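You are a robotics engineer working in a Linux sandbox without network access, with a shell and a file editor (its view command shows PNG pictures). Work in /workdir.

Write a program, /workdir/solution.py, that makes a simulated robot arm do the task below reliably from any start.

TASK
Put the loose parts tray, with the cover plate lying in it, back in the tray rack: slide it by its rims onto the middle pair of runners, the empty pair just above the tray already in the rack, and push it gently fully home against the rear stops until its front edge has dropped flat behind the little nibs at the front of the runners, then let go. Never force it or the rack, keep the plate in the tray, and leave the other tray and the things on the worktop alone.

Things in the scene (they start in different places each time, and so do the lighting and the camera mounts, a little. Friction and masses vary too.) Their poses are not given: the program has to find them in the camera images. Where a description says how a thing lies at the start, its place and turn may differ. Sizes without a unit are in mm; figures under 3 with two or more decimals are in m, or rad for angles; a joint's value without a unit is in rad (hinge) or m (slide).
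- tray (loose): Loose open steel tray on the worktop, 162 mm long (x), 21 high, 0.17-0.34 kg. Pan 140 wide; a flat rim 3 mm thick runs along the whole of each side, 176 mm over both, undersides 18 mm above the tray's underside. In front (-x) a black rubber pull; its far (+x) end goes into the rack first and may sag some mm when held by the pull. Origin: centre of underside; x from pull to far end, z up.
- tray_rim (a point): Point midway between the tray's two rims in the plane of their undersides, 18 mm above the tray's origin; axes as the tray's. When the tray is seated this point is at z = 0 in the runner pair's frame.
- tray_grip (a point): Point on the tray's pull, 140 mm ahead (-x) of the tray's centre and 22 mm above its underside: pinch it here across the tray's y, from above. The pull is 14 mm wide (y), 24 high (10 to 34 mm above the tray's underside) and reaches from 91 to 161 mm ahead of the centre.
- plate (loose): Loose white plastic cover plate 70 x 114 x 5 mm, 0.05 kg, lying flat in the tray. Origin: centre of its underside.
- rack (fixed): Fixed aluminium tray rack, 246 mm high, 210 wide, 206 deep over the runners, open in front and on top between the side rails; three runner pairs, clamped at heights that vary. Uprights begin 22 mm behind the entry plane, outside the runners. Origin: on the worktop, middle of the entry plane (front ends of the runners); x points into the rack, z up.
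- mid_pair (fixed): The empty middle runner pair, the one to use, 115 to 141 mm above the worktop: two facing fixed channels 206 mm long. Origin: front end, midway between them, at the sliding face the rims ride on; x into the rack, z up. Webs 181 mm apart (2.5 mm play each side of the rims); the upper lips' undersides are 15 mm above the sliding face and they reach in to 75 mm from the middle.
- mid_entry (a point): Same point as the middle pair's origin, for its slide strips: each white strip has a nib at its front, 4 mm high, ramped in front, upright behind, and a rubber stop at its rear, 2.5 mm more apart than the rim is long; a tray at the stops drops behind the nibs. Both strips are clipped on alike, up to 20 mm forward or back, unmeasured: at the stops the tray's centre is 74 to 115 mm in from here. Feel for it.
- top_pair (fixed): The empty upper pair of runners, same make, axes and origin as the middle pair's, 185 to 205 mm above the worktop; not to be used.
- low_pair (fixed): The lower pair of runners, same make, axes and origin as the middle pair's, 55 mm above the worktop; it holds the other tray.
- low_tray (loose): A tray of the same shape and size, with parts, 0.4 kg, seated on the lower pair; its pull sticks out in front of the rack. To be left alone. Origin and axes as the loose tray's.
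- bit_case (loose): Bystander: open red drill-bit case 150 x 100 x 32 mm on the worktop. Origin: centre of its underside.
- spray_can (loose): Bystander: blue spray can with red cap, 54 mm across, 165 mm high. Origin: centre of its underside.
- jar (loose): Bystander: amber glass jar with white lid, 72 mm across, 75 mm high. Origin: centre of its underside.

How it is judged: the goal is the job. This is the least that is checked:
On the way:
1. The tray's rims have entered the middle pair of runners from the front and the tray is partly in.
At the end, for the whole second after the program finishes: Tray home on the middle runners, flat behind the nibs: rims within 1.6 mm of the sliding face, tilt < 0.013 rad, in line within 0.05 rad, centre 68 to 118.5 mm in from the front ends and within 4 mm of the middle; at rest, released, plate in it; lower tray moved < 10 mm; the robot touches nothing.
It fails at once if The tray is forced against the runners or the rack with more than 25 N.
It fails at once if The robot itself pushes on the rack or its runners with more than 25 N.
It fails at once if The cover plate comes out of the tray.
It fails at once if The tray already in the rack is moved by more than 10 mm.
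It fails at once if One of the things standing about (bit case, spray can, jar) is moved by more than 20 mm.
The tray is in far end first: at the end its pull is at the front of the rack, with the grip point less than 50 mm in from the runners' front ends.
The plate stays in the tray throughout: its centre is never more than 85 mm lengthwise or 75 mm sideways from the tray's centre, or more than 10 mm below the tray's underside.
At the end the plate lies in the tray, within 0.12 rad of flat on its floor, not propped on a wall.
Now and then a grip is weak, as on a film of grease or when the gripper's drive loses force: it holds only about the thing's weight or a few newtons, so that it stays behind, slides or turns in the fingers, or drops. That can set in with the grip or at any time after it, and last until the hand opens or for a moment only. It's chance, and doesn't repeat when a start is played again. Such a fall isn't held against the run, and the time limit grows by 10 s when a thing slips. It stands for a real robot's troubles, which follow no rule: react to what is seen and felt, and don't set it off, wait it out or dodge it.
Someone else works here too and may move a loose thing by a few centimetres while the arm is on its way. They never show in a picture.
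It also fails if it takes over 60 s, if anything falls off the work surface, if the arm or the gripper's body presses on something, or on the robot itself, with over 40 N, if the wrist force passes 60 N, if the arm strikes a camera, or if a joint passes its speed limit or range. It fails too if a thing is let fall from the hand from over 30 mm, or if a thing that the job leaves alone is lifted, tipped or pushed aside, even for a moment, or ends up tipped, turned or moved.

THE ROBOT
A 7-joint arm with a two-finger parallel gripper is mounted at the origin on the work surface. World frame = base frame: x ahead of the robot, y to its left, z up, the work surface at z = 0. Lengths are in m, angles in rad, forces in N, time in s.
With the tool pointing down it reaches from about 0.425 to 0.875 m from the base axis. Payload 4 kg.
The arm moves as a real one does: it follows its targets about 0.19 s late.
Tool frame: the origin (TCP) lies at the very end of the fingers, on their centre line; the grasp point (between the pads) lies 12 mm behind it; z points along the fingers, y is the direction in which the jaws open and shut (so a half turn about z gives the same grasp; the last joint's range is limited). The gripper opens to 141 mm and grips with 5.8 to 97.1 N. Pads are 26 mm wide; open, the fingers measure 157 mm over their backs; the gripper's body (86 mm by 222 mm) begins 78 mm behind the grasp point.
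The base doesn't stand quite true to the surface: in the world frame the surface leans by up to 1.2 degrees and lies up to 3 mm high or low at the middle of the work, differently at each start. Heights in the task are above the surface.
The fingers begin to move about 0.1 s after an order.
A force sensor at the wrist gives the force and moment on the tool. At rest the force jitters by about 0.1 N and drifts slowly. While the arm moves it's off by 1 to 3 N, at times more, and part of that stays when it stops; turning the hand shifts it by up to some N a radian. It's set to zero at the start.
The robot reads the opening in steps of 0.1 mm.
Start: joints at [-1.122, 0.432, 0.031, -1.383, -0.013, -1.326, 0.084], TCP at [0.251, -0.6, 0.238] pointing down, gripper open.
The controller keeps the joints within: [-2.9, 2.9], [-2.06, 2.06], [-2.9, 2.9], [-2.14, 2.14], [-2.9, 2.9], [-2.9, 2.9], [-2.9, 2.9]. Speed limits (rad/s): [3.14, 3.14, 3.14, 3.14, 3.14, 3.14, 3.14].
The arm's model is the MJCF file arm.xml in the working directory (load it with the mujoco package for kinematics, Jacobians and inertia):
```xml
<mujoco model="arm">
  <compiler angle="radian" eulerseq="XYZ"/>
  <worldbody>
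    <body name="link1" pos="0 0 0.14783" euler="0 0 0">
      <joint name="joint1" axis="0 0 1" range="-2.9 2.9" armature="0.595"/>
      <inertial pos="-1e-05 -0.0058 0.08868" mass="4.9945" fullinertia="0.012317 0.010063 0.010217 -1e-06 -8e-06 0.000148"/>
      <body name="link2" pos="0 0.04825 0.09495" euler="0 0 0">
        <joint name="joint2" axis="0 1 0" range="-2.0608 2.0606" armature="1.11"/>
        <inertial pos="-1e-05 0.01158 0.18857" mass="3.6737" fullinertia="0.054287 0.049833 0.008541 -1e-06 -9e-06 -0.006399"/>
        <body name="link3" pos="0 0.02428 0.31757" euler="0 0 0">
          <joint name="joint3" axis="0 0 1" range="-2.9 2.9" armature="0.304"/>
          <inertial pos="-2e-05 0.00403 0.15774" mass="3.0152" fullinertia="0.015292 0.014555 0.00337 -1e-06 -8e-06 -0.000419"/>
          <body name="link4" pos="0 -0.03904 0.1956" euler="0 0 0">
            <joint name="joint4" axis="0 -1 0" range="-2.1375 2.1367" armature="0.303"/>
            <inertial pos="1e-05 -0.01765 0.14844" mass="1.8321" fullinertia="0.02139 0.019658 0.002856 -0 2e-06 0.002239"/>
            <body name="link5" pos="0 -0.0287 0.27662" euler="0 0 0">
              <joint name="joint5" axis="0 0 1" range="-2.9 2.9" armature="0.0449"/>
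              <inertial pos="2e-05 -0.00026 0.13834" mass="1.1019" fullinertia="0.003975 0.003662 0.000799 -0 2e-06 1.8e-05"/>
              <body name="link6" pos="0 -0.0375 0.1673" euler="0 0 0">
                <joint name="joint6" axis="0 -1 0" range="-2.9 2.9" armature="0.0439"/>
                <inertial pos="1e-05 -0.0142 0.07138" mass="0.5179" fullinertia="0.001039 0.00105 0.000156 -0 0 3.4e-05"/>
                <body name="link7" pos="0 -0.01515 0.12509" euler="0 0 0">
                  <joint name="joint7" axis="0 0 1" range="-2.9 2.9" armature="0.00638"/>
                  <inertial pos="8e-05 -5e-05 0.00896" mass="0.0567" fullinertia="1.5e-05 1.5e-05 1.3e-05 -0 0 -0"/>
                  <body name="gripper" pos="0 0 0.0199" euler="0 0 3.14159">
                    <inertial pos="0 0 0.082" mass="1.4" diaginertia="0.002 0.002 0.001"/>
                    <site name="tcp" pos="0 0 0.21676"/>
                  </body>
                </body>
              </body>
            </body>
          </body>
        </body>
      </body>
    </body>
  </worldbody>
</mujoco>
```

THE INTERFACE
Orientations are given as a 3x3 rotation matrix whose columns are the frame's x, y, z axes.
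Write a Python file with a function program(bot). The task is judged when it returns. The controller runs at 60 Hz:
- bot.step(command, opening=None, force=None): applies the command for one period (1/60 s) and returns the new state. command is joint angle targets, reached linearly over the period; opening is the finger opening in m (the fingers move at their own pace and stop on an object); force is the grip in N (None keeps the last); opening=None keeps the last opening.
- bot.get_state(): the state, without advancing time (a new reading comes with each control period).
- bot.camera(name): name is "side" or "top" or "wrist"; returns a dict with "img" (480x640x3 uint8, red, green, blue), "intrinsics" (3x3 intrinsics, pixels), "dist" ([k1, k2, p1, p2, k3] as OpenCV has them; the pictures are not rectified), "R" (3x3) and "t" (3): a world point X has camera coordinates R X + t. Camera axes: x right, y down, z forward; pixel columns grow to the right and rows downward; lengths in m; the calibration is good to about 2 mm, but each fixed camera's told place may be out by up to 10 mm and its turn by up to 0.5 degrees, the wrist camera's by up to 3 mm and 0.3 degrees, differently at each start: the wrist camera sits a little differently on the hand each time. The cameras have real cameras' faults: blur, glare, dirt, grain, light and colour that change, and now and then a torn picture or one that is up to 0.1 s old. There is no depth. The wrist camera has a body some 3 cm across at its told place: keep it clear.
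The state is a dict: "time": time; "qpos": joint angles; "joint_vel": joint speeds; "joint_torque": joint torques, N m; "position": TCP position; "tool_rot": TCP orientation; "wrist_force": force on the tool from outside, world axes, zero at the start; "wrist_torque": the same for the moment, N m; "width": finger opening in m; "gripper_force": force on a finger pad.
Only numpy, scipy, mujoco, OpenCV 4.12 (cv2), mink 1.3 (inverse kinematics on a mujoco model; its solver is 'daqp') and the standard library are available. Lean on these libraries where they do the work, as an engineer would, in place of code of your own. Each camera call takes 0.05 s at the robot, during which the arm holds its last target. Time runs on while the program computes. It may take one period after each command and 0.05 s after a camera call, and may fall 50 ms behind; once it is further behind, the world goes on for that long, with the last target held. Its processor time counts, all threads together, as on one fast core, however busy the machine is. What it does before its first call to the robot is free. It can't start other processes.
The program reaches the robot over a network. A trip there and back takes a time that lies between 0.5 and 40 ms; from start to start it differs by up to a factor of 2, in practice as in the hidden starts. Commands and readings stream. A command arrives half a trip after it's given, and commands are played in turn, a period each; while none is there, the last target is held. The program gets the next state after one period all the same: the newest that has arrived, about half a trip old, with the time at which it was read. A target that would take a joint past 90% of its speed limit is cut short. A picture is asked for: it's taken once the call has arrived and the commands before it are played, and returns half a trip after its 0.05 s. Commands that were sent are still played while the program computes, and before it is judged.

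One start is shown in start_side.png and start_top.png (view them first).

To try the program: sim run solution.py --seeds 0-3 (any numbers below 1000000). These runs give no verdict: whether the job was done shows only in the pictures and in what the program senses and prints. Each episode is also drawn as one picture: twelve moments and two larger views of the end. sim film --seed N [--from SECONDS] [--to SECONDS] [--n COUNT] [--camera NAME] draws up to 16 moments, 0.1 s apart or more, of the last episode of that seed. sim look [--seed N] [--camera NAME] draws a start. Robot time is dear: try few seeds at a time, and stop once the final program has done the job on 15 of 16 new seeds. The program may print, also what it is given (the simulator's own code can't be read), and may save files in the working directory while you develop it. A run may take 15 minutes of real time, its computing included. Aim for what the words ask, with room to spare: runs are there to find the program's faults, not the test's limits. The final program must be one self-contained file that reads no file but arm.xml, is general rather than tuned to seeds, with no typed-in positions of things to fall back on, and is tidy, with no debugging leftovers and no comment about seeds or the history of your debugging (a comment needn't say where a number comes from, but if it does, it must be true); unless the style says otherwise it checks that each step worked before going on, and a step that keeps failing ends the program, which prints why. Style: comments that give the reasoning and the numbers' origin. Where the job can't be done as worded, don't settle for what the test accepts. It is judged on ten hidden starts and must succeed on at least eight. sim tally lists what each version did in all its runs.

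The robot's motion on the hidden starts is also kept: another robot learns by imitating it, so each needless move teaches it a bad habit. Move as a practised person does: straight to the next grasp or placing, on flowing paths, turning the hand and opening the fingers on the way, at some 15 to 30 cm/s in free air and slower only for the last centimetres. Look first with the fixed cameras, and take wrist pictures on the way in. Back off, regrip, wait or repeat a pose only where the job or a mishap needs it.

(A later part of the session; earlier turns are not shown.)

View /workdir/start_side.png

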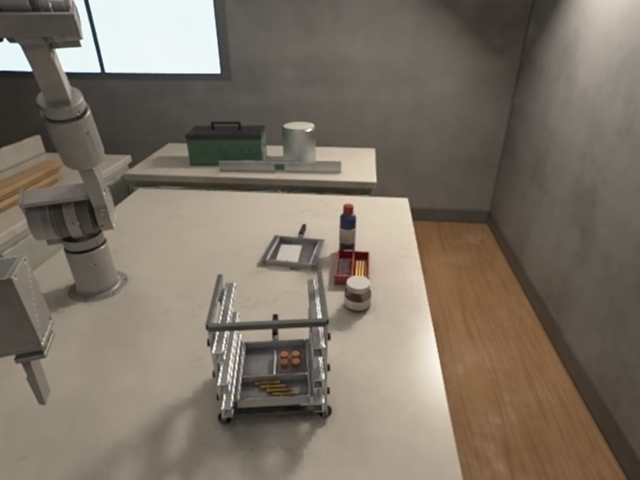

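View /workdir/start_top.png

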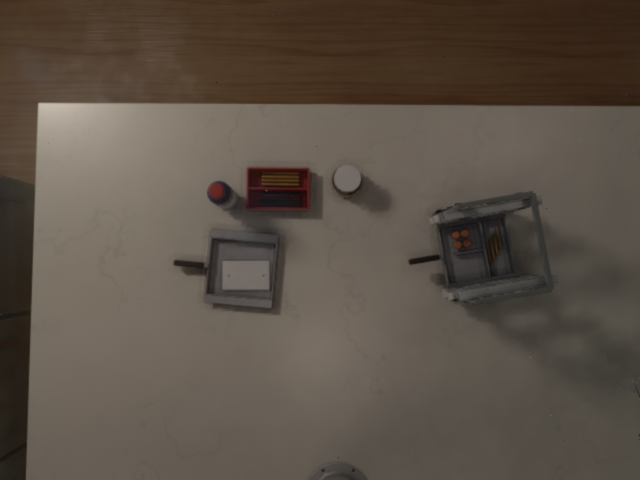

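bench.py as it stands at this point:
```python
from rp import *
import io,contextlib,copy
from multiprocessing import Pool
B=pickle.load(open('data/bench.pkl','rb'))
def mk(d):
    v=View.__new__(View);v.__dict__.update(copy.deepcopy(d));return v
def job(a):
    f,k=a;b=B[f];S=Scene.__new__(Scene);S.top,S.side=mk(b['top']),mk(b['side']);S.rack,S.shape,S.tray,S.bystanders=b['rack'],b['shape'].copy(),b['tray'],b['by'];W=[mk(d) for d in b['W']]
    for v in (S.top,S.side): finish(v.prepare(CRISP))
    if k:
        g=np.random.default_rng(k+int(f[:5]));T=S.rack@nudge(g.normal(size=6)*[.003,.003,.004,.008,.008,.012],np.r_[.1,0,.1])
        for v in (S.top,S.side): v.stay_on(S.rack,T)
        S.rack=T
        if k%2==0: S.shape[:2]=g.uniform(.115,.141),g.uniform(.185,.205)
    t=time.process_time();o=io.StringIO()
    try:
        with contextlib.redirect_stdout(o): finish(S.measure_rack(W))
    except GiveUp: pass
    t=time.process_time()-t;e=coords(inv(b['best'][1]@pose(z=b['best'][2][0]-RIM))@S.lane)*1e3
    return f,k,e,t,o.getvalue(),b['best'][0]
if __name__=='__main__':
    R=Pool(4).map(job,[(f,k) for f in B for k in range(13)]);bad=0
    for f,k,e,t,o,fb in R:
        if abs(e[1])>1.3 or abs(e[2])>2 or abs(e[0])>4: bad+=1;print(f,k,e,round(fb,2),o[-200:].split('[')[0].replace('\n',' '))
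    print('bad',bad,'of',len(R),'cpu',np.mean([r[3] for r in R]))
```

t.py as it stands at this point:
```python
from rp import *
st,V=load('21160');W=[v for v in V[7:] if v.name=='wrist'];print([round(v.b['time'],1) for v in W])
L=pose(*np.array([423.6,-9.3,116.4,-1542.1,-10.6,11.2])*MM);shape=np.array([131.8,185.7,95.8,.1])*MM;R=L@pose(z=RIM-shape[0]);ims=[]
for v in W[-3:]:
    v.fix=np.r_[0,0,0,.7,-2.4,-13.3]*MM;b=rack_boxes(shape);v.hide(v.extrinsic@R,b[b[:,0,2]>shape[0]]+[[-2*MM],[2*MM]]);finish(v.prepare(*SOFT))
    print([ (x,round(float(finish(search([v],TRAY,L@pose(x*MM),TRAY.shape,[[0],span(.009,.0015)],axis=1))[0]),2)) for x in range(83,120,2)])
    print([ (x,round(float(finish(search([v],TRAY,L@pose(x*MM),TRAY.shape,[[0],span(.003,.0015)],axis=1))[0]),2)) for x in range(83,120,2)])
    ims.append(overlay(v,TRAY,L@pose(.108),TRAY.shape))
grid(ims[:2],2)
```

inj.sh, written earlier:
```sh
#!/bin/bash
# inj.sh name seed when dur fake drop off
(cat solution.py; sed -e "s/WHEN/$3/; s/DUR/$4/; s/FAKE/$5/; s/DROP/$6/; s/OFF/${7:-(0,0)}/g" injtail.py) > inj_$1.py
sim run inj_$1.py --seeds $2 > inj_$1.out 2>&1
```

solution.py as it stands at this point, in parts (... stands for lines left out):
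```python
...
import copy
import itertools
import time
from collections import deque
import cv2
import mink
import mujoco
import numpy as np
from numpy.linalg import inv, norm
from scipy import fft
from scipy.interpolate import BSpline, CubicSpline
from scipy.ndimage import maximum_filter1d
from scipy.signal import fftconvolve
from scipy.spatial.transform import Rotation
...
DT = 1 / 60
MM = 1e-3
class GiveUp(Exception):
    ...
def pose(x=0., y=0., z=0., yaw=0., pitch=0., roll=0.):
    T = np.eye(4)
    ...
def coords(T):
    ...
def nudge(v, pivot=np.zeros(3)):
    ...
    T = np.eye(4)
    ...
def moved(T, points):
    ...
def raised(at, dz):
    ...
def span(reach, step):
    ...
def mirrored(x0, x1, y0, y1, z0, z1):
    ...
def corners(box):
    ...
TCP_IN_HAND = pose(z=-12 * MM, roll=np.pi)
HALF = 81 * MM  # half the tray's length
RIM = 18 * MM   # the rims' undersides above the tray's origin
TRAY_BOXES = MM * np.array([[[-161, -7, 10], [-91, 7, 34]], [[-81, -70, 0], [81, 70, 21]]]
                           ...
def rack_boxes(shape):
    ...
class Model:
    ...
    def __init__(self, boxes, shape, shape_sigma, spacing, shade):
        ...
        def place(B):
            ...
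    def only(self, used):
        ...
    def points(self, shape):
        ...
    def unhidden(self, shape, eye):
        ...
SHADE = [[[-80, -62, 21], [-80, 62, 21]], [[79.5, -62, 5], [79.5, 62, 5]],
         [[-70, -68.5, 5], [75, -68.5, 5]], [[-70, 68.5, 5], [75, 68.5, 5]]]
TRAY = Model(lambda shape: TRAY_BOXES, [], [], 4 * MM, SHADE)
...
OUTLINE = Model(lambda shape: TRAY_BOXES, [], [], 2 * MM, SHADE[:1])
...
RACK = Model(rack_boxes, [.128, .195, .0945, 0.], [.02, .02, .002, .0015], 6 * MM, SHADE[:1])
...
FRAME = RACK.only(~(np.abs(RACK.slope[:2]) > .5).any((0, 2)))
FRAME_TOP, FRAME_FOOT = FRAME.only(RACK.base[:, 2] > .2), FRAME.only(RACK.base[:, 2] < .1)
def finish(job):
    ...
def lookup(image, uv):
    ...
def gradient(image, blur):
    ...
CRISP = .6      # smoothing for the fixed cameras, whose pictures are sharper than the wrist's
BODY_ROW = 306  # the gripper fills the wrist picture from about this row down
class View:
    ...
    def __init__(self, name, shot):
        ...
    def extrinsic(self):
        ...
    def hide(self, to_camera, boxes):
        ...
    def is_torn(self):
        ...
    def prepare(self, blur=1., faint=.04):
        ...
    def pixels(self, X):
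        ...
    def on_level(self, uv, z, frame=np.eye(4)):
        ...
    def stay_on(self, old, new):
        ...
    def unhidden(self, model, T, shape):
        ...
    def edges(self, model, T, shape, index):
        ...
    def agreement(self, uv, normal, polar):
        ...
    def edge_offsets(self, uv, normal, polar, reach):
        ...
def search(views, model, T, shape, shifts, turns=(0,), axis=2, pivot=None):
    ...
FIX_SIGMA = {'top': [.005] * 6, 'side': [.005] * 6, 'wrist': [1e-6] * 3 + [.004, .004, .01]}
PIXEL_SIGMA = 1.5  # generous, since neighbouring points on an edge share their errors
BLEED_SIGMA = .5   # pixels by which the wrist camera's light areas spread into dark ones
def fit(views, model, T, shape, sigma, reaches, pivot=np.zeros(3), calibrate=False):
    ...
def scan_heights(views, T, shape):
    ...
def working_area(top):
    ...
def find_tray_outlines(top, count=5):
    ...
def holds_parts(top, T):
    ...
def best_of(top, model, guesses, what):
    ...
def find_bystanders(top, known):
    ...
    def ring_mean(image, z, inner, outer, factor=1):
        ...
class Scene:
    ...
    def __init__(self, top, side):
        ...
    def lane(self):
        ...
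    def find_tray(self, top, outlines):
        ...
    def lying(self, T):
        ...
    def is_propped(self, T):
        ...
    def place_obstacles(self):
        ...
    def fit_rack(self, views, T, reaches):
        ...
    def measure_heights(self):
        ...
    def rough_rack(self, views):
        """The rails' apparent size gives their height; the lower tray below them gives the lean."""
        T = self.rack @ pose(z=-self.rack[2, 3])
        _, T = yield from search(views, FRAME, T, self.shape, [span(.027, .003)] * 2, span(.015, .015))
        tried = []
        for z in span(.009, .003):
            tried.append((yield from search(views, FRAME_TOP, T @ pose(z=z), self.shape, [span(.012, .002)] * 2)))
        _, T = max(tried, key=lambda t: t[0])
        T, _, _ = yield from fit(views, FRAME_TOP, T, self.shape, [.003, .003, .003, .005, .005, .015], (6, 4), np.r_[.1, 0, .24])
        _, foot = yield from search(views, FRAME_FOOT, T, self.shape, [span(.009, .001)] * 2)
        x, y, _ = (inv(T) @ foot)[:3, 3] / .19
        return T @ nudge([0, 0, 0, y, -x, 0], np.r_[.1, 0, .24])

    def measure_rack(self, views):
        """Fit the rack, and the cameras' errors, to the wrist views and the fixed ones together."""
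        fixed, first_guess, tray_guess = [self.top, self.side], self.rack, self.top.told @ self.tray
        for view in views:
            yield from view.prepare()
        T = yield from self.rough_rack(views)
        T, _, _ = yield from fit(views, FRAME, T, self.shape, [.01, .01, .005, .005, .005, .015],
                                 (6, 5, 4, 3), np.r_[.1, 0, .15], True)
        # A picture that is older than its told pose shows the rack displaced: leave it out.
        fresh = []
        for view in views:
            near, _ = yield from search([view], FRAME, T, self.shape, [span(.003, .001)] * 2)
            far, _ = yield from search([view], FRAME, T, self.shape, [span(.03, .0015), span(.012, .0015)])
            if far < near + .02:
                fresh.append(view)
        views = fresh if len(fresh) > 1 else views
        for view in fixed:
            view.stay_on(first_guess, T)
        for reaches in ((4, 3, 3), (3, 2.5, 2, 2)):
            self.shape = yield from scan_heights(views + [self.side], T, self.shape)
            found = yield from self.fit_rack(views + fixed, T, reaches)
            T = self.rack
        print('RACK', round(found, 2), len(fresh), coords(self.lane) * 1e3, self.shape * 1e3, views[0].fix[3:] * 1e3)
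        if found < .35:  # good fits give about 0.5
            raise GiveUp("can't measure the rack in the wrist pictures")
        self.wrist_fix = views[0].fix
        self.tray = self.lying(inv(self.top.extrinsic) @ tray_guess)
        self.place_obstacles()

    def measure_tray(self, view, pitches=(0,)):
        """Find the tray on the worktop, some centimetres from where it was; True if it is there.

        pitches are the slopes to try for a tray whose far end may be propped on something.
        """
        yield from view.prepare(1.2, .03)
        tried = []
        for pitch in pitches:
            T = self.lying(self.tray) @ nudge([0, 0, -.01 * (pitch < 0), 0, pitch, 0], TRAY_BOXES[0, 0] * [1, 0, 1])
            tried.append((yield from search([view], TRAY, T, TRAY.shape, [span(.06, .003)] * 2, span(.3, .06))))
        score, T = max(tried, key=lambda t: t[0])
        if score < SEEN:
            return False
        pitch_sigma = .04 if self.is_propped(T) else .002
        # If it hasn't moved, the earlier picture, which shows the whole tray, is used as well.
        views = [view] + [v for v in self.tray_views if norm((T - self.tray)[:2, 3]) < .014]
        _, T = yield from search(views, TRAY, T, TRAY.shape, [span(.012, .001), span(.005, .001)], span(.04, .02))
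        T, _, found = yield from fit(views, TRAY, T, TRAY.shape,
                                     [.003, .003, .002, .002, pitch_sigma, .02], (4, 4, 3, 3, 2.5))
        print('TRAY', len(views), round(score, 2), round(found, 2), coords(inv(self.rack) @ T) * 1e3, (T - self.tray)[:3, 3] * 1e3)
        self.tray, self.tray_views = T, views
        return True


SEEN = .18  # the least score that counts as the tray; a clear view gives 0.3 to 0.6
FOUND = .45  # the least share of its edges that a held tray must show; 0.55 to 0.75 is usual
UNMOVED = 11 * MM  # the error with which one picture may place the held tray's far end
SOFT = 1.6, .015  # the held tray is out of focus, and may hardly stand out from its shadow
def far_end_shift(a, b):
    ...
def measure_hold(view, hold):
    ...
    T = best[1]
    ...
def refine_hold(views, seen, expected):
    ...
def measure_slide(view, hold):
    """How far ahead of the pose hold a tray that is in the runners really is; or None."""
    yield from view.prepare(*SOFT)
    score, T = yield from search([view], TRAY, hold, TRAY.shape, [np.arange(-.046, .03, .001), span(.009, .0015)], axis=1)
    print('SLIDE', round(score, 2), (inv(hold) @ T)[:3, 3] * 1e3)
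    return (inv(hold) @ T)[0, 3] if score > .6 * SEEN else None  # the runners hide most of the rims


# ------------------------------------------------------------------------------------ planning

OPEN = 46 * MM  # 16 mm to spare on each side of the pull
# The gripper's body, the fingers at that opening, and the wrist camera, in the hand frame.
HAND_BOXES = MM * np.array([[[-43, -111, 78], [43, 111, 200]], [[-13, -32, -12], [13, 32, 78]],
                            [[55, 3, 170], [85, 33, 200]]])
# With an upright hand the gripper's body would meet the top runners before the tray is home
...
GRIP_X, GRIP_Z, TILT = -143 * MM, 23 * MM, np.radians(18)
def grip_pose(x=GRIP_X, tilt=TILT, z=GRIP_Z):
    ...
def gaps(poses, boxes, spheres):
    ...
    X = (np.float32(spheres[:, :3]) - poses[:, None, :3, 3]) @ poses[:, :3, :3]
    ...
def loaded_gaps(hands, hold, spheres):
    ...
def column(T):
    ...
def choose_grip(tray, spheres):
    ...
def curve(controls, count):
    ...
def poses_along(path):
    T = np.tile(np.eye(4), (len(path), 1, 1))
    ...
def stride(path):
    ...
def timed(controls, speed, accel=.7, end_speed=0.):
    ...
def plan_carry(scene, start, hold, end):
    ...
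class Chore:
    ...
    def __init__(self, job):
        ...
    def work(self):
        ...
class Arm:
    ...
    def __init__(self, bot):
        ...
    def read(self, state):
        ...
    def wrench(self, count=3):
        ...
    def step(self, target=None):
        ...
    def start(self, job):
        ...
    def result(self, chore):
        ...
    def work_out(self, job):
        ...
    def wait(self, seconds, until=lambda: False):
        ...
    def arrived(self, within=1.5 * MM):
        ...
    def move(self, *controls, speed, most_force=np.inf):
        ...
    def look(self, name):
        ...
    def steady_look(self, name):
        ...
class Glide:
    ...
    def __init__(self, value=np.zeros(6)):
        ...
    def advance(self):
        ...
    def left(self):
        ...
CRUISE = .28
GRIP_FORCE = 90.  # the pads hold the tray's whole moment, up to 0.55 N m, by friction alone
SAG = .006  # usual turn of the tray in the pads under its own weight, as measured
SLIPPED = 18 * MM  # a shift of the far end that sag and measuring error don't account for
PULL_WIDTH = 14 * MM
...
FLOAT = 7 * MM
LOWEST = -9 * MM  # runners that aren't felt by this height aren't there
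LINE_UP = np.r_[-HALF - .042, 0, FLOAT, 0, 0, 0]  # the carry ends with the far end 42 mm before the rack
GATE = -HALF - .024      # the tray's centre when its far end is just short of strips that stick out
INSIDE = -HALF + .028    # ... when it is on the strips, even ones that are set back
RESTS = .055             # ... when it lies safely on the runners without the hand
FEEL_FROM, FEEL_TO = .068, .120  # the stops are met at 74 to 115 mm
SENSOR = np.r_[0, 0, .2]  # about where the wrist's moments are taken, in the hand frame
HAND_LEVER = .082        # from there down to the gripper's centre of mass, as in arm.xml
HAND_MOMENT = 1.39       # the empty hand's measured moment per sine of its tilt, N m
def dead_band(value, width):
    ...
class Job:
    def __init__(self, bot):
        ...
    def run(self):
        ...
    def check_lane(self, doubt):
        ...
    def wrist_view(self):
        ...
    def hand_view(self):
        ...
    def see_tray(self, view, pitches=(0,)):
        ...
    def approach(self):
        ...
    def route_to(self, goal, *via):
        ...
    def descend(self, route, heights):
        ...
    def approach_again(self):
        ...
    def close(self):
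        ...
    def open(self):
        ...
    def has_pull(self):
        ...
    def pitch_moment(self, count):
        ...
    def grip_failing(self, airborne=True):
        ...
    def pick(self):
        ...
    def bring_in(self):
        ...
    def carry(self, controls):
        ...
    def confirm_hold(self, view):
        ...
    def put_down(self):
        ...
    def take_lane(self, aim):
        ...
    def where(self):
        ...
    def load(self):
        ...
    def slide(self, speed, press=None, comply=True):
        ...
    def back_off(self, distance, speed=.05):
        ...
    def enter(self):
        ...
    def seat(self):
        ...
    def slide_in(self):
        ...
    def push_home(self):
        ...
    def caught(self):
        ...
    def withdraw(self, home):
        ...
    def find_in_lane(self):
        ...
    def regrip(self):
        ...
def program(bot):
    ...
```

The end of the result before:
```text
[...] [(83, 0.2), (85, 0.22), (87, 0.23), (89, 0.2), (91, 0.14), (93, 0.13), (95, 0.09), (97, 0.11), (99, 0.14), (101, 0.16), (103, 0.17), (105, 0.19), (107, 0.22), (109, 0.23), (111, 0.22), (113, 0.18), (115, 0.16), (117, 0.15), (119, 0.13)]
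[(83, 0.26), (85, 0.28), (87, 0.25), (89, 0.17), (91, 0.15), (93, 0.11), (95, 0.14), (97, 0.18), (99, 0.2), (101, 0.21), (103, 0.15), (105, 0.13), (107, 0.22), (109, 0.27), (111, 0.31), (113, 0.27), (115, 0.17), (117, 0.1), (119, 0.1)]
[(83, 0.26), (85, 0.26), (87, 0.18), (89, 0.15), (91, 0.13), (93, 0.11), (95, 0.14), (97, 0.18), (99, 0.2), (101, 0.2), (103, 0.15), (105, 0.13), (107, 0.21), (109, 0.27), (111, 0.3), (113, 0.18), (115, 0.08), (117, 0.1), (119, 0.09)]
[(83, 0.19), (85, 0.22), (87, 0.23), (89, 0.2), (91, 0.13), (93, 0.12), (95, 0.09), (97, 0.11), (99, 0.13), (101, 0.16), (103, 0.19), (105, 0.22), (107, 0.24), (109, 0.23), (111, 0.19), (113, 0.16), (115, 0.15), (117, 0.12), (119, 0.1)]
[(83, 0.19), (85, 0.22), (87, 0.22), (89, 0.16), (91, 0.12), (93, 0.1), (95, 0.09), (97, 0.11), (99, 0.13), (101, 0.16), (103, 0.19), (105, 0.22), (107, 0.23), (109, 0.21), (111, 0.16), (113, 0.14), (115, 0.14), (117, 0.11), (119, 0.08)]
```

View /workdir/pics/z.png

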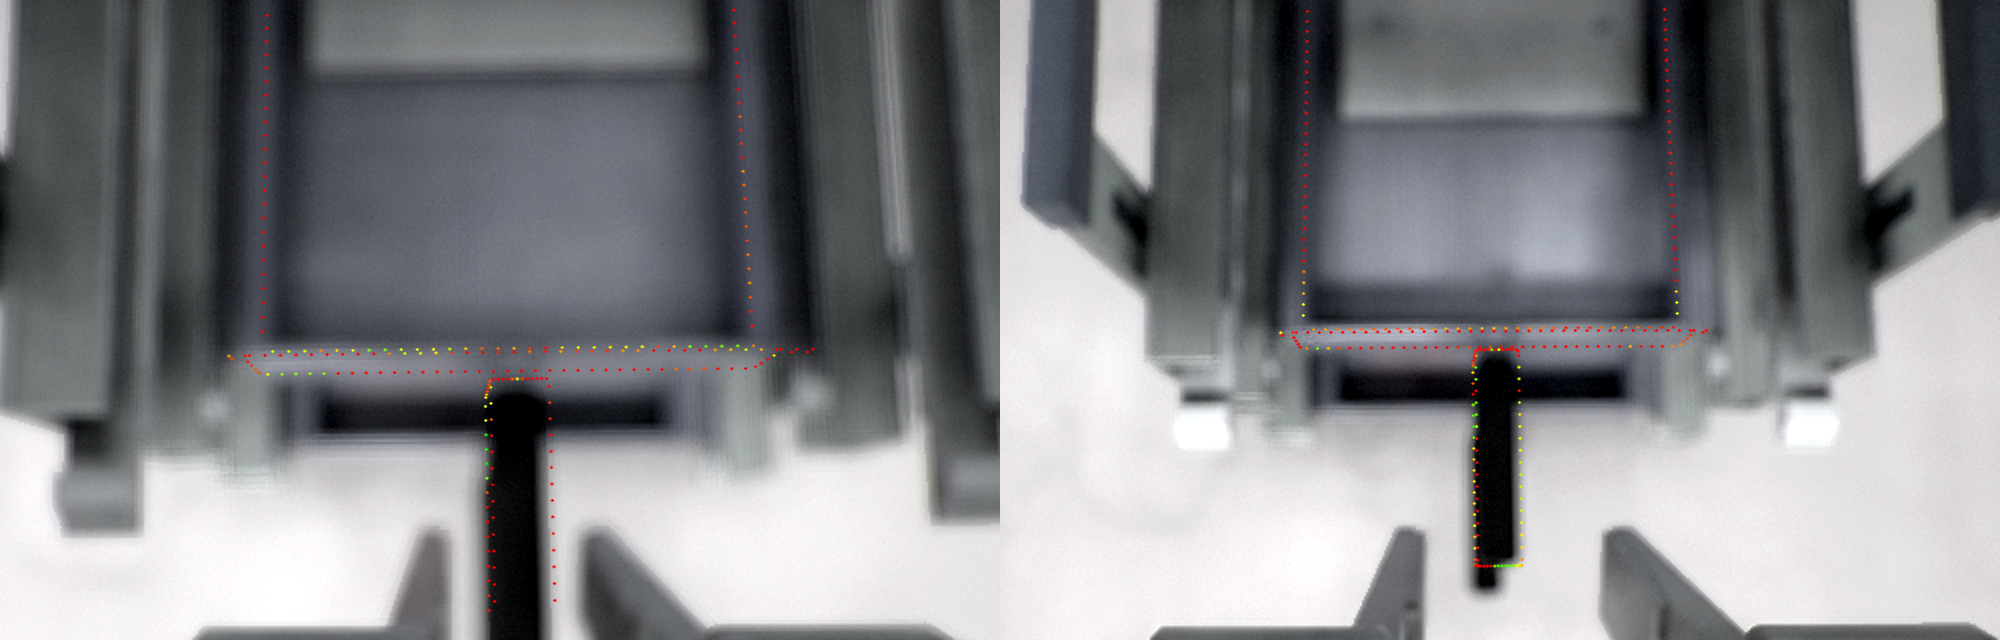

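```bash
cd /workdir && cat > e11.py <<'EOF'
exec(open('ed.py').read())
between("    score, T = yield from search([view], TRAY, hold, TRAY.shape, [np.arange(-.046","# ------------------------------------------------------------------------------------ planning",'''    heights = span(.006, .0015)
    near, T = yield from search([view], TRAY, hold, TRAY.shape, [span(.005, .001), heights], axis=1)
    far, slid = yield from search([view], TRAY, hold, TRAY.shape, [np.arange(-.046, .03, .001), heights], axis=1)
    print('SLIDE', round(near, 2), round(far, 2), (inv(hold) @ T)[:3, 3] * 1e3, (inv(hold) @ slid)[:3, 3] * 1e3)
    if far < .6 * SEEN:  # less is asked, since the runners hide most of the rims
        return None
    # The lower tray's front wall can match nearly as well, so a slide has to show clearly.
    return (inv(hold) @ (slid if far > near + .06 else T))[0, 3]


''')
between("        return T @ nudge([0, 0, 0, y, -x, 0]","        for view in fixed:\n            view.stay_on",'''        T = T @ nudge([0, 0, 0, y, -x, 0], np.r_[.1, 0, .24])
        T, _, found = yield from fit(views, FRAME, T, self.shape, [.01, .01, .005, .005, .005, .015],
                                     (6, 5, 4, 3), np.r_[.1, 0, .15], True)
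        return T, found

    def displaced(self, view, T):
        """Whether the picture shows the rack elsewhere than at T, as one older than its pose does."""
        near, _ = yield from search([view], FRAME, T, self.shape, [span(.002, .001)] * 2)
        far, _ = yield from search([view], FRAME, T, self.shape, [span(.03, .0015), span(.012, .0015)])
        return far > near + .02

    def measure_rack(self, views):
        """Fit the rack, and the cameras' errors, to the wrist views and the fixed ones together."""
        fixed, first_guess, tray_guess = [self.top, self.side], self.rack, self.top.told @ self.tray
        for view in views:
            yield from view.prepare()
        T, found = yield from self.rough_rack(views)
        doubt = False
        for view in views:
            doubt |= yield from self.displaced(view, T)
        print('ROUGH', round(found, 2), doubt)
        if doubt:  # one old picture spoils the fit to the others too, so each is left out in turn
            tried = []
            for rest in itertools.combinations(views, len(views) - 1):
                T, found = yield from self.rough_rack(rest)
                tried.append((found, T, list(rest), rest[0].fix))
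            _, T, views, fix = max(tried, key=lambda t: t[0])
            for view in views:
                view.fix = fix
''')
rep('''        T = self.rack @ pose(z=-self.rack[2, 3])
''','''        T = self.rack @ pose(z=-self.rack[2, 3])
        for view in views:
            view.fix = np.zeros(6)
''')
rep("len(fresh), coords","len(views), coords")
save()
EOF
python e11.py
cat > stale.py <<'EOF'
from bench import *
def j2(a):
    f,k=a;b=B[f];keep=b['W'][k]['told'].copy();W=b['W'];o=k-1 if k else 1
    d=(inv(W[k]['told'])[:3,3]-inv(W[o]['told'])[:3,3])*(1 if k else -1);d*=(.008,.027,.004,.015)[(int(f[:5])+k)%4]/norm(d)
    W[k]['told']=keep@pose(*-d);r=job((f,0));W[k]['told']=keep;return r[0],(k,round(norm(d)*1e3)),*r[2:]
R=Pool(4).map(j2,[(f,k) for f in B for k in range(4)]);bad=0
for f,k,e,t,o,fb in R:
    if abs(e[1])>1.3 or abs(e[2])>2 or abs(e[0])>4: bad+=1;print(f,k,e,round(fb,2),o[-200:].split('[')[0].replace('\n',' '))
print(bad,len(R),np.mean([r[3] for r in R]))
R=Pool(4).map(job,[(f,0) for f in B]);print([r[4].split('\n')[0] for r in R])
EOF
OPENBLAS_NUM_THREADS=1 python stale.py
```

```text
20211 (3, 4) [ 3.9 -1.4  0.2  5.9 -8.4 -4.7] 0.49 ROUGH 0.5 True RACK 0.47 3 
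20597_2275 (1, 4) [-4.6  0.4 -1.4  0.2 -6.   0.8] 0.54 ROUGH 0.52 False RACK 0.51 4 
2 68 1.4782687130588237
['ROUGH 0.58 True', 'ROUGH 0.62 False', 'ROUGH 0.57 False', 'ROUGH 0.61 False', 'ROUGH 0.56 False', 'ROUGH 0.62 True', 'ROUGH 0.57 True', 'ROUGH 0.59 False', 'ROUGH 0.6 False', 'ROUGH 0.59 False', 'ROUGH 0.61 True', 'ROUGH 0.58 False', 'ROUGH 0.64 True', 'ROUGH 0.6 False', 'ROUGH 0.58 False', 'ROUGH 0.59 False', 'ROUGH 0.56 False']
```

```bash
cd /workdir && cat > t.py <<'EOF'
from bench import *
def j(a):
    f,k,m=a;b=B[f];S=Scene.__new__(Scene);S.rack,S.shape=b['rack'],b['shape'].copy();W=[mk(d) for d in b['W']]
    if m:
        o=k-1 if k else 1;d=(inv(W[k].told)[:3,3]-inv(W[o].told)[:3,3])*(1 if k else -1);W[k].told=W[k].told@pose(*-d*m*MM/norm(d))
    for v in W: finish(v.prepare())
    T,fo=finish(S.rough_rack(W));o=[]
    for v in W:
        n=finish(search([v],FRAME,T,S.shape,[span(.002,.001)]*2))[0];fa,U=finish(search([v],FRAME,T,S.shape,[span(.03,.0015),span(.012,.0015)]))
        o.append('%.2f/%+.2f(%3d)'%(n,fa-n,(inv(T)@U)[0,3]*1e3))
    e=coords(inv(b['best'][1]@pose(z=.11))@T@pose(z=.11))[:3]*1e3
    return f[:5],k,m,round(fo,2),*o,e
for r in Pool(4).map(j,[(f,0,0) for f in B]+[(f,(i+j)%4,m) for j,m in enumerate((8,15,27)) for i,f in enumerate(B)]): print(*r)
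EOF
OPENBLAS_NUM_THREADS=1 python t.py
```

```text
19933 0 0 0.58 0.31/+0.00(  1) 0.38/+0.02(  7) 0.37/-0.00(  0) 0.33/-0.00( -1) [1.5 2.1 0.4]
19907 0 0 0.62 0.39/-0.01(  3) 0.34/-0.00(  1) 0.37/-0.00(  1) 0.32/+0.00(  0) [0.2 0.2 0.3]
19910 0 0 0.57 0.29/+0.01( -6) 0.35/+0.02( -7) 0.33/-0.00(  3) 0.27/-0.00(  0) [ 0.3 -1.1  0.1]
19903 0 0 0.61 0.29/-0.00(  1) 0.43/+0.00(  7) 0.36/+0.00(  0) 0.30/+0.00(  0) [ 0.6  0.  -0.3]
20211 0 0 0.56 0.28/-0.00(  0) 0.38/+0.01(  7) 0.26/-0.00( -1) 0.32/-0.00(  1) [ 0.5 -1.2  0.1]
20207 0 0 0.62 0.33/+0.03( -4) 0.42/+0.00( -1) 0.37/-0.00(  1) 0.33/-0.00(  0) [2.  0.3 0.5]
20204 0 0 0.57 0.23/+0.03( -4) 0.33/+0.03( -4) 0.40/-0.00(  0) 0.34/-0.00(  1) [ 1.1 -2.1  0.4]
20232 0 0 0.59 0.29/+0.00(  1) 0.42/+0.00(  0) 0.39/+0.00(  0) 0.30/-0.00(  0) [1.5 1.1 0.8]
20393 0 0 0.6 0.29/+0.01(  8) 0.36/+0.00( -7) 0.35/+0.00(  0) 0.30/+0.00(  0) [1.2 0.2 0.3]
20397 0 0 0.59 0.33/-0.00(  0) 0.37/+0.00(  0) 0.33/-0.00(  1) 0.25/-0.00(  1) [0.7 2.6 0.9]
20519 0 0 0.61 0.30/+0.04( -4) 0.40/+0.00(  7) 0.32/-0.00(  3) 0.30/-0.00(  0) [ 0.6 -0.9  0.3]
20530 0 0 0.58 0.31/-0.00(  0) 0.35/+0.02( -8) 0.32/+0.00(  0) 0.27/+0.00(  0) [ 1.1 -1.5  0.6]
20525 0 0 0.64 0.32/+0.02( -4) 0.44/+0.00(  0) 0.40/+0.00(  0) 0.33/-0.00(  0) [ 1.  -1.6  0.4]
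20593 0 0 0.6 0.38/-0.00( -1) 0.39/+0.01( -7) 0.36/-0.00(  1) 0.33/-0.00(  1) [1.7 0.4 0.7]
20597 0 0 0.58 0.32/-0.01(  1) 0.39/-0.01( -1) 0.37/+0.00(  0) 0.29/+0.01( -4) [-1.4 -0.4  0.6]
20597 0 0 0.59 0.30/-0.00(  1) 0.41/+0.01( -6) 0.36/-0.00(  0) 0.27/-0.00(  1) [ 0.8 -0.6  0. ]
20616 0 0 0.56 0.33/+0.00(  0) 0.43/+0.00( -1) 0.33/-0.00(  1) 0.25/+0.00(  0) [ 1.  -1.9  0.4]
19933 0 8 0.55 0.23/+0.09( -8) 0.38/+0.02(  7) 0.37/+0.00(  0) 0.30/-0.00( -1) [ 0.7  2.5 -0.5]
19907 1 8 0.56 0.40/+0.00(  1) 0.31/+0.03( -4) 0.37/+0.00(  0) 0.32/+0.00(  0) [ 0.9  0.7 -0.2]
19910 2 8 0.52 0.24/-0.01(  0) 0.34/-0.00( -1) 0.22/+0.04( -4) 0.24/+0.01(  3) [-1.4 -2.3  2. ]
19903 3 8 0.55 0.34/+0.02( -3) 0.40/+0.05(  7) 0.36/+0.00(  3) 0.25/+0.04( -7) [-0.7 -0.2  1.1]
20211 0 8 0.53 0.26/+0.03(  8) 0.39/+0.02(  7) 0.26/-0.00( -1) 0.31/-0.01(  0) [-0.3  0.1  0.2]
20207 1 8 0.53 0.32/+0.04( -4) 0.40/+0.01(-10) 0.41/-0.00(  1) 0.33/+0.00(  0) [ 4.2  1.3 -1.7]
20204 2 8 0.47 0.23/+0.02(  8) 0.34/+0.03( -4) 0.26/+0.12( -7) 0.34/-0.00(  1) [-2.3 -0.4 -0.6]
20232 3 8 0.51 0.29/-0.00(  1) 0.42/-0.00(  0) 0.39/-0.01(  0) 0.24/+0.05( -7) [1.  1.1 1.5]
20393 0 8 0.55 0.28/-0.00(  0) 0.37/-0.00( -7) 0.36/+0.00(  0) 0.30/+0.00(  0) [0.9 0.3 0.4]
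20397 1 8 0.41 0.27/+0.00(  0) 0.23/+0.09(-10) 0.34/-0.00(  1) 0.30/-0.00(  1) [  3.3   7.5 -10.5]
20519 2 8 0.58 0.29/+0.04( -4) 0.41/-0.00( -7) 0.24/+0.06( -7) 0.30/-0.00(  0) [ 2.4 -0.7  0.1]
20530 3 8 0.54 0.30/-0.00(  0) 0.35/+0.00( -7) 0.33/-0.00(  1) 0.17/+0.09( -8) [-0.1 -1.5  1.7]
20525 0 8 0.59 0.23/+0.05( -8) 0.43/+0.00(  0) 0.40/+0.00(  0) 0.33/-0.00(  0) [ 1.  -1.2  0.5]
20593 1 8 0.53 0.37/-0.00( -1) 0.39/-0.00(-16) 0.36/+0.00(  0) 0.33/-0.00(  0) [-0.3  1.2 -0.1]
20597 2 8 0.56 0.32/-0.00(  1) 0.40/-0.00( -1) 0.26/+0.07( -7) 0.29/+0.02( -6) [-0.8  0.4  0.6]
20597 3 8 0.54 0.36/+0.00(  0) 0.42/+0.00(  0) 0.36/+0.00(  0) 0.17/+0.09( -8) [ 1.3  0.8 -0.2]
20616 0 8 0.45 0.33/+0.00( -1) 0.44/+0.00(  0) 0.30/+0.02(  8) 0.23/+0.02( 10) [-2.4 -0.5 -4. ]
19933 1 15 0.48 0.31/+0.00(  0) 0.25/+0.10(-16) 0.36/-0.00(  0) 0.32/-0.00( -3) [0.5 2.7 0.4]
19907 2 15 0.55 0.39/-0.00(  1) 0.34/-0.00(  1) 0.22/+0.12(-14) 0.32/+0.00(  0) [ 2.  -0.6  0.1]
19910 3 15 0.52 0.29/+0.01( -6) 0.35/+0.02( -7) 0.33/-0.00(  3) 0.16/+0.11(-16) [ 0.7 -0.8  0.3]
19903 0 15 0.52 0.26/+0.10(-20) 0.44/+0.00(  1) 0.38/-0.01(  0) 0.31/-0.00(  0) [-1.   2.8 -2.3]
20211 1 15 0.4 0.29/+0.02( 13) 0.29/+0.07( -8) 0.23/+0.06( 10) 0.25/+0.04( 10) [-12.4   1.  -10.9]
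20207 2 15 0.5 0.30/-0.00(  1) 0.42/+0.00( -1) 0.22/+0.12(-14) 0.33/+0.00(  0) [ 4.8  0.3 -0.3]
20204 3 15 0.5 0.23/+0.03(  8) 0.33/+0.02( -4) 0.47/-0.01(  0) 0.20/+0.11(-14) [ 4.  -1.5  0.6]
20232 0 15 0.51 0.20/+0.12(-20) 0.42/+0.00(  0) 0.34/+0.00(  1) 0.30/-0.00(  1) [1.7 1.3 0.8]
20393 1 15 0.39 0.21/-0.00(  0) 0.28/+0.03(-20) 0.29/-0.00(  0) 0.29/-0.00(  0) [  7.4   2.1 -11.5]
20397 2 15 0.5 0.33/+0.00(  0) 0.37/+0.00(  0) 0.18/+0.12(-16) 0.23/+0.00(  0) [1.1 3.7 1.2]
20519 3 15 0.48 0.30/+0.04( -4) 0.39/+0.00(  7) 0.32/-0.00(  1) 0.08/+0.17(-14) [ 0.4 -0.4 -0. ]
20530 0 15 0.47 0.17/+0.09(-16) 0.35/+0.01( -8) 0.32/-0.00(  0) 0.26/-0.00(  0) [ 4.3 -0.4  1.9]
20525 1 15 0.48 0.28/-0.00(  0) 0.31/+0.14(-16) 0.41/-0.01(  0) 0.35/-0.00(  0) [ 2.9  0.8 -4.8]
20593 2 15 0.51 0.38/-0.00( -1) 0.39/+0.01( -7) 0.23/+0.11(-14) 0.33/-0.00(  1) [1.4 0.7 0.5]
20597 3 15 0.51 0.33/-0.00(  1) 0.41/-0.00(  0) 0.34/+0.00(  0) 0.12/+0.19(-22) [2.6 0.6 0.6]
20597 0 15 0.55 0.23/+0.10(-20) 0.42/+0.00( -6) 0.36/+0.00(  0) 0.27/+0.00(  0) [-2.4  0.1 -2.1]
20616 1 15 0.41 0.30/-0.00(  1) 0.26/+0.15(-22) 0.28/+0.00(  0) 0.26/+0.00(  3) [ 2.1  0.4 -5.9]
19933 2 27 0.46 0.31/+0.00(  1) 0.38/+0.02(  7) 0.08/+0.23(-27) 0.33/-0.00(  0) [2.  2.6 0.5]
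19907 3 27 0.51 0.40/+0.00(  1) 0.35/-0.00( -1) 0.37/-0.01(  0) 0.10/+0.18(-28) [ 0.3  0.3 -0.2]
19910 0 27 0.46 0.12/+0.10(-28) 0.35/+0.02( -7) 0.33/+0.00(  3) 0.27/+0.00(  0) [ 1.8 -1.7  0.9]
19903 1 27 0.52 0.36/+0.00(  0) 0.12/+0.19(-29) 0.35/+0.01(  0) 0.30/+0.00(  0) [1.1 1.1 0.2]
20211 2 27 0.5 0.27/-0.00(  0) 0.39/+0.02(  7) 0.13/+0.10(-29) 0.32/-0.00(  1) [ 2.8 -0.6  0.1]
20207 3 27 0.5 0.30/+0.00(  1) 0.42/+0.00( -1) 0.37/-0.00(  3) 0.10/+0.21(-28) [2.8 0.3 0.3]
20204 0 27 0.52 0.11/+0.12(-29) 0.33/+0.03( -4) 0.40/+0.00(  0) 0.34/-0.00(  1) [ 0.4 -1.4  0.1]
20232 1 27 0.48 0.29/-0.00(  1) 0.13/+0.20(-25) 0.39/+0.00(  0) 0.30/-0.00(  0) [1.4 1.2 0.9]
20393 2 27 0.48 0.29/+0.01(  8) 0.37/+0.00( -7) 0.09/+0.18(-27) 0.30/+0.00(  0) [1.9 0.6 0.4]
20397 3 27 0.53 0.33/-0.00(  0) 0.37/+0.00(  0) 0.31/+0.00(  0) 0.08/+0.15(-28) [1.6 3.3 0.7]
20519 0 27 0.47 0.15/+0.09(-19) 0.40/+0.01(  7) 0.31/+0.00(  3) 0.30/-0.00(  0) [ 1.4 -0.3  0.8]
20530 1 27 0.5 0.31/-0.00(  0) 0.07/+0.22(-22) 0.32/-0.00(  0) 0.26/+0.00(  0) [ 1.  -1.1  1.1]
20525 2 27 0.51 0.32/+0.02( -4) 0.44/+0.00(  0) 0.15/+0.17(-28) 0.33/-0.00(  1) [0.7 0.1 0.4]
20593 3 27 0.52 0.38/-0.00( -1) 0.39/+0.02( -7) 0.36/-0.00(  0) 0.15/+0.17(-28) [ 1.3 -0.1  0.1]
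20597 0 27 0.48 0.13/+0.15(-29) 0.41/+0.00(  0) 0.34/+0.00(  0) 0.29/+0.02( -6) [-1.4  0.9  0.3]
20597 1 27 0.49 0.30/-0.00(  1) 0.15/+0.18(-25) 0.36/-0.00(  0) 0.27/-0.00(  1) [ 1.  -0.5 -0. ]
20616 2 27 0.45 0.33/+0.00(  0) 0.42/+0.00( -1) 0.09/+0.16(-27) 0.25/-0.00(  1) [ 1.6 -1.5 -0.6]
```

```bash
cd /workdir && cat > e12.py <<'EOF'
exec(open('ed.py').read())
rep("return far > near + .02","return far > near + .05")
rep("        doubt = False\n","        doubt = found < .5  # four good pictures give about 0.6\n")
rep('''        pitch_sigma = .04 if self.is_propped(T) else .002
''','''        z_sigma, pitch_sigma = (.002, .04) if self.is_propped(T) else (.0005, .002)
''')
rep("[.003, .003, .002, .002, pitch_sigma, .02]","[.003, .003, z_sigma, .002, pitch_sigma, .02]")
save()
EOF
python e12.py; OPENBLAS_NUM_THREADS=1 python stale.py
cat >> injtail.py <<'EOF'
_mt=Scene.measure_tray;CN=[0]
def _t(s,v,p=(0,)):
    CN[0]+=1
    if CN[0]==1 and MOVE==1: pass
    r=yield from _mt(s,v,p)
    if CN[0]==1 and MOVE==2: s.tray=s.tray@pose(.02,-.03,0,.1);s.tray_views=[]
    return r
Scene.measure_tray=_t
_si=Scene.__init__
def _s(s,a,b):
    _si(s,a,b)
    if MOVE==1: s.tray=s.tray@pose(-.03,.035,0,-.2)
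Scene.__init__=_s
EOF
sed -i 's#s/OFF/#s/MOVE/${8:-0}/; s/OFF/#' inj.sh
./inj.sh I 24 "False" 0 False False "(0,0)" 1 &
./inj.sh J 25 "False" 0 False False "(.004,0)" 2 &
./inj.sh K 26 "False" 0 False False "(0,-.008)" 0 &
./inj.sh L 27 "h>.1 and x>-.112" 99 True False "(0,0)" 0 &
wait; tail -n 60 inj_[IJKL].out | grep -v '  try\|FREE'
```

```text
20207 (1, 8) [ 1.8  2.6 -1.4  3.  -3.6  3.4] 0.55 ROUGH 0.53 False RACK 0.46 4 
20519 (1, 8) [ 0.7 -0.   2.1  0.8 -0.5  1.3] 0.52 ROUGH 0.54 False RACK 0.48 4 
20525 (1, 4) [-7.7  1.8 -2.4  4.3  4.8  0.5] 0.56 ROUGH 0.56 False RACK 0.51 4 
20597_2061 (1, 4) [-5.7  0.7  0.2  1.   7.8  0.1] 0.55 ROUGH 0.52 False RACK 0.52 4 
20597_2275 (1, 4) [-4.6  0.4 -1.4  0.2 -6.   0.8] 0.54 ROUGH 0.52 False RACK 0.51 4 
5 68 1.3891620942941179
['ROUGH 0.58 False', 'ROUGH 0.62 False', 'ROUGH 0.57 False', 'ROUGH 0.61 False', 'ROUGH 0.56 False', 'ROUGH 0.62 False', 'ROUGH 0.57 False', 'ROUGH 0.59 False', 'ROUGH 0.6 False', 'ROUGH 0.59 False', 'ROUGH 0.61 False', 'ROUGH 0.58 False', 'ROUGH 0.64 False', 'ROUGH 0.6 False', 'ROUGH 0.58 False', 'ROUGH 0.59 False', 'ROUGH 0.56 False']
==> inj_I.out <==
seed 24: ran (21.25 s, 0.12 s of it while the program computed)
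  peaks (forces smoothed over 0.04 s; joint_speed as a share of its limit): {'wrist_N': 7.32, 'joint_speed': 0.36}
  printed:
    LANE 176.89042794704437
    ROUGH 0.57 False
    RACK 0.53 4 [  482.4  -175.1   113.6 -1548.1    24.7    15.3] [134.2 200.7  95.6   0.3] [  8.2   0.1 -12.9]
    TRAY 1 0.48 0.49 [-453.7    1.6   -0.5  146.5    2.3    0.1] [-28.3 -35.   -1.8]
    TRAY 2 0.38 0.43 [-453.8    1.4   -0.8  147.1    1.1    0.7] [-0.1  0.1 -0.4]
    LANE 178.47634363174438
    HOLD 0.49 [-140.4   -2.9   22.5   18.9 -318.3    1.1] [78.3 -1.4 -0.4]
    HOLD 0.5 [-140.4   -3.    22.5   17.8 -318.2    1. ] [78.4 -1.1 -0.4]
    HOLD 0.49 [-140.5   -3.    23.    11.6 -318.1   -0.8] [78.4  0.5 -0.8]
    IN 13.1167 [-52.6  -0.    7.   -0.   -0.   -0. ]
    SLIDE 0.33 0.33 [ 2.  0. -6.] [ 2.  0. -6.]
    STOP 16.35 [75.5 -0.3  6.4 -0.2  1.8 -0.1] (array([-4.8, -1.9,  0.2]), np.float64(0.2523184955972831))
    SEAT 17.3167 [75.3  0.2  3.   2.3 -2.3 -0.1] (array([-1.6, -0.6,  8.3]), np.float64(0.04573694421353747)) drop 4.260008881794198
    TUG True -2.032702697284283
    SLIDE 0.33 0.33 [ 2. -0. -3.] [ 2. -0. -3.]
    The tray is home.
    log /workdir/data/log_21352_15643.pkl
seed 24 drawn, picture: /workdir/pics/film_42_24.png
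1 run

==> inj_J.out <==
seed 25: ran (22.44 s, 0.12 s of it while the program computed)
  peaks (forces smoothed over 0.04 s; joint_speed as a share of its limit): {'wrist_N': 7.7, 'joint_speed': 0.36}
  printed:
    LANE 155.70259428024292
    ROUGH 0.6 False
    RACK 0.55 4 [  528.7  -256.4   123.2 -1619.9    -4.    -15.6] [135.6 187.6  95.6  -0.1] [  5.1  -2.7 -14.7]
    TRAY 1 0.53 0.58 [-411.9   74.1   -0.3  147.4   -0.8   -1.2] [-0.2  6.6 -0.3]
    TRAY 1 0.47 0.37 [-414.1   73.8   -0.9  150.9    3.2    0.3] [27.7 25.  -1.2]
    TRAY 2 0.35 0.38 [-414.    73.8   -0.4  149.2    3.6    1.4] [-0.  -0.   0.5]
    LANE 152.28967702388763
    HOLD 0.51 [-141.8   -2.    23.4   21.6 -316.6    2.4] [79.7 -3.  -0.9]
    HOLD 0.67 [-141.4   -2.1   23.9   14.3 -316.7    0.6] [79.4 -1.2 -1.5]
    HOLD 0.61 [-141.6   -2.    24.2   14.  -316.8   -0. ] [79.6 -1.1 -1.8]
    BLOCK 12.1417 [-79.5   1.5   6.4   8.3   2.3  -1.1] (array([-4.3, -0.8, -0.1]), np.float64(0.3270209411558581))
    A rim met the runner's mouth; shifting a little.
    IN 14.1417 [-52.8  -2.5   7.   -0.    0.   -0. ]
    SLIDE 0.35 0.35 [ 2. -0. -3.] [ 2. -0. -3.]
    STOP 19.0583 [98.8 -0.9  0.6  2.6  1.4  1.1] (array([-5.2,  0.4,  1.2]), np.float64(-0.4778981924166753))
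    SEAT 19.7917 [98.6 -1.2 -1.  -1.4 -2.   2. ] (array([-2.1,  0.4,  8.1]), np.float64(-0.23203770517007255)) drop 4.075978657736739
    SLIDE 0.19 0.19 [ 4.  0. -6.] [ 4.  0. -6.]
    The tray is home.
    log /workdir/data/log_21358_15644.pkl
seed 25 drawn, picture: /workdir/pics/film_40_25.png
1 run

==> inj_K.out <==
seed 26: ran (29.84 s, 0.12 s of it while the program computed)
  peaks (forces smoothed over 0.04 s; joint_speed as a share of its limit): {'wrist_N': 9.08, 'joint_speed': 0.33}
  printed:
    LANE 180.6897770166397
    ROUGH 0.58 False
    RACK 0.53 4 [  476.7   -86.9   111.7 -1448.8    -2.     -0.5] [128.4 188.9  95.1  -0.1] [  1.6  -1.3 -12. ]
    TRAY 1 0.44 0.52 [-383.1   60.8   -0.2 -420.5    0.4    0.4] [ 0.6  5.2 -0.2]
    TRAY 2 0.5 0.45 [-383.2   60.6   -0.5 -418.2    0.5   -0.2] [-0.2  0.1 -0.3]
    LANE 178.5179923772812
    HOLD 0.72 [-141.4   -1.2   23.7   11.  -319.4   -1.1] [79.2 -1.2 -1.9]
    HOLD 0.7 [-141.4   -1.2   23.7   13.2 -319.5   -1.1] [79.3 -1.6 -1.9]
    HOLD 0.74 [-141.5   -1.1   24.2   11.9 -319.3   -1.8] [79.4 -1.3 -2.4]
    BLOCK 11.5 [-80.5   0.8   6.3   5.5   3.4   1.7] (array([-4.8,  0. , -0. ]), np.float64(-0.21453171390330478))
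    A rim met the runner's mouth; shifting a little.
    BLOCK 12.5833 [-80.8   4.2   5.6   4.5   3.1  -1.2] (array([-5.1, -0.5,  1.3]), np.float64(0.06290273486894297))
    A rim met the runner's mouth; shifting a little.
    BLOCK 13.7 [-80.1   3.4  11.1   9.7   3.3  -0.1] (array([-5.3, -1.2,  0.4]), np.float64(0.38439606199109055))
    A rim met the runner's mouth; shifting a little.
    BLOCK 14.75 [-81.4   1.7   1.7   3.1   2.2   0.4] (array([-4.9,  0.3,  0.7]), np.float64(-0.3716565305106879))
    A rim met the runner's mouth; shifting a little.
    BLOCK 15.8667 [-80.8   6.8   5.8   5.2   2.7  -1. ] (array([-5.4, -0.7,  0.5]), np.float64(0.09486173148514845))
    A rim met the runner's mouth; shifting a little.
    BLOCK 16.9833 [-80.2   5.5  11.    9.8   3.8   0.1] (array([-4.6, -0.4,  1. ]), np.float64(0.3364663409009448))
    A rim met the runner's mouth; shifting a little.
    BLOCK 18.0167 [-81.4   3.6   1.8   2.    2.2   0.2] (array([-5.1, -0.6,  0.4]), np.float64(-0.18024237521472378))
    A rim met the runner's mouth; shifting a little.
    IN 20.1 [-52.8  -0.   15.   -0.1   0.   -0. ]
    SLIDE 0.34 0.34 [ 2.  -0.  -4.5] [ 2.  -0.  -4.5]
    STOP 24.7417 [96.3  0.1 11.6 -1.7  2.1  1.5] (array([-5.1, -1.2,  0.6]), np.float64(0.16133178420847819))
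    SEAT 25.6917 [96.2 -0.3  8.1  0.3 -2.8 -0.9] (array([-1.2,  0.3,  7.6]), np.float64(-0.1512756685563528)) drop 4.34401236599573
    TUG True -2.5754375939179006
    SLIDE 0.28 0.28 [ 3. -0.  3.] [ 3. -0.  3.]
    The tray is home.
    log /workdir/data/log_21366_15645.pkl
seed 26 drawn, picture: /workdir/pics/film_41_26.png
1 run

==> inj_L.out <==
seed 27: ran (33.52 s, 0.13 s of it while the program computed)
  peaks (forces smoothed over 0.04 s; joint_speed as a share of its limit): {'wrist_N': 6.73, 'joint_speed': 0.37}
  printed:
    LANE 43.963986217975624
    ROUGH 0.58 False
    RACK 0.56 4 [  610.   -163.1   107.5 -1638.7    13.4    11. ] [125.1 190.4  95.8   0. ] [ 3.5  3.2 -8. ]
    TRAY 1 0.42 0.41 [-444.4  -88.9    0.1  153.8    1.3   -0.1] [-1.4 -0.   0.1]
    TRAY 2 0.49 0.4 [-444.4  -88.6    1.1  149.9    0.4   -2.2] [0.3 0.  1. ]
    LANE 40.071199417114265
    HOLD 0.74 [-140.6    0.7   24.6    0.7 -319.9   -2.6] [78.4 -0.6 -2.9]
    HOLD 0.64 [-140.8    0.7   24.6    0.4 -320.4   -2.6] [78.6 -0.6 -3. ]
    HOLD 0.69 [-140.7    0.7   24.7    1.  -320.4   -2.8] [78.5 -0.7 -3.1]
    INJECT 10.6083 0.1424487873449651 -0.11161803108353113
    SLIP 11.5417 True 89.7 0.18879578750008602
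    The grip has failed; gripping the tray afresh.
    TRAY 1 0.28 0.31 [-164.3    0.2   28.3   -3.2 -245.4    1.6] [-0.8 -1.1 28.3]
    SLIP 16.9833 True 69.68340396881104 0.050706661627048205
    The grip has failed; gripping the tray afresh.
    TRAY 1 0.24 0.34 [-169.2   -1.    -0.6   -3.7   -0.7   -0.5] [-2.3 -1.6 -0.6]
    HOLD 0.66 [-141.4    0.8   22.9   -0.1 -321.2   -0.8] [79.2 -0.7 -1.5]
    HOLD 0.65 [-141.4    0.7   22.9    0.9 -321.3   -0.9] [79.2 -0.8 -1.5]
    HOLD 0.66 [-141.4    0.8   23.1    0.5 -321.4   -0.9] [79.2 -0.8 -1.7]
    IN 24.725 [-52.8  -0.    7.   -0.    0.   -0. ]
    SLIDE 0.31 0.31 [ 2. -0. -3.] [ 2. -0. -3.]
    STOP 29.9167 [104.3  -0.2   2.5  -2.2   2.1   1. ] (array([-4.8, -1.3,  1.3]), np.float64(0.18497698726077813))
    SEAT 30.9333 [104.2   0.5  -0.6   2.9  -2.4  -0.1] (array([-1.3, -0.3,  8.3]), np.float64(-0.02715379515518132)) drop 4.24367960046149
    SLIDE 0.27 0.27 [ 3.  0. -6.] [ 3.  0. -6.]
    The tray is home.
    log /workdir/data/log_21392_15642.pkl
seed 27 drawn, picture: /workdir/pics/film_39_27.png
1 run
```

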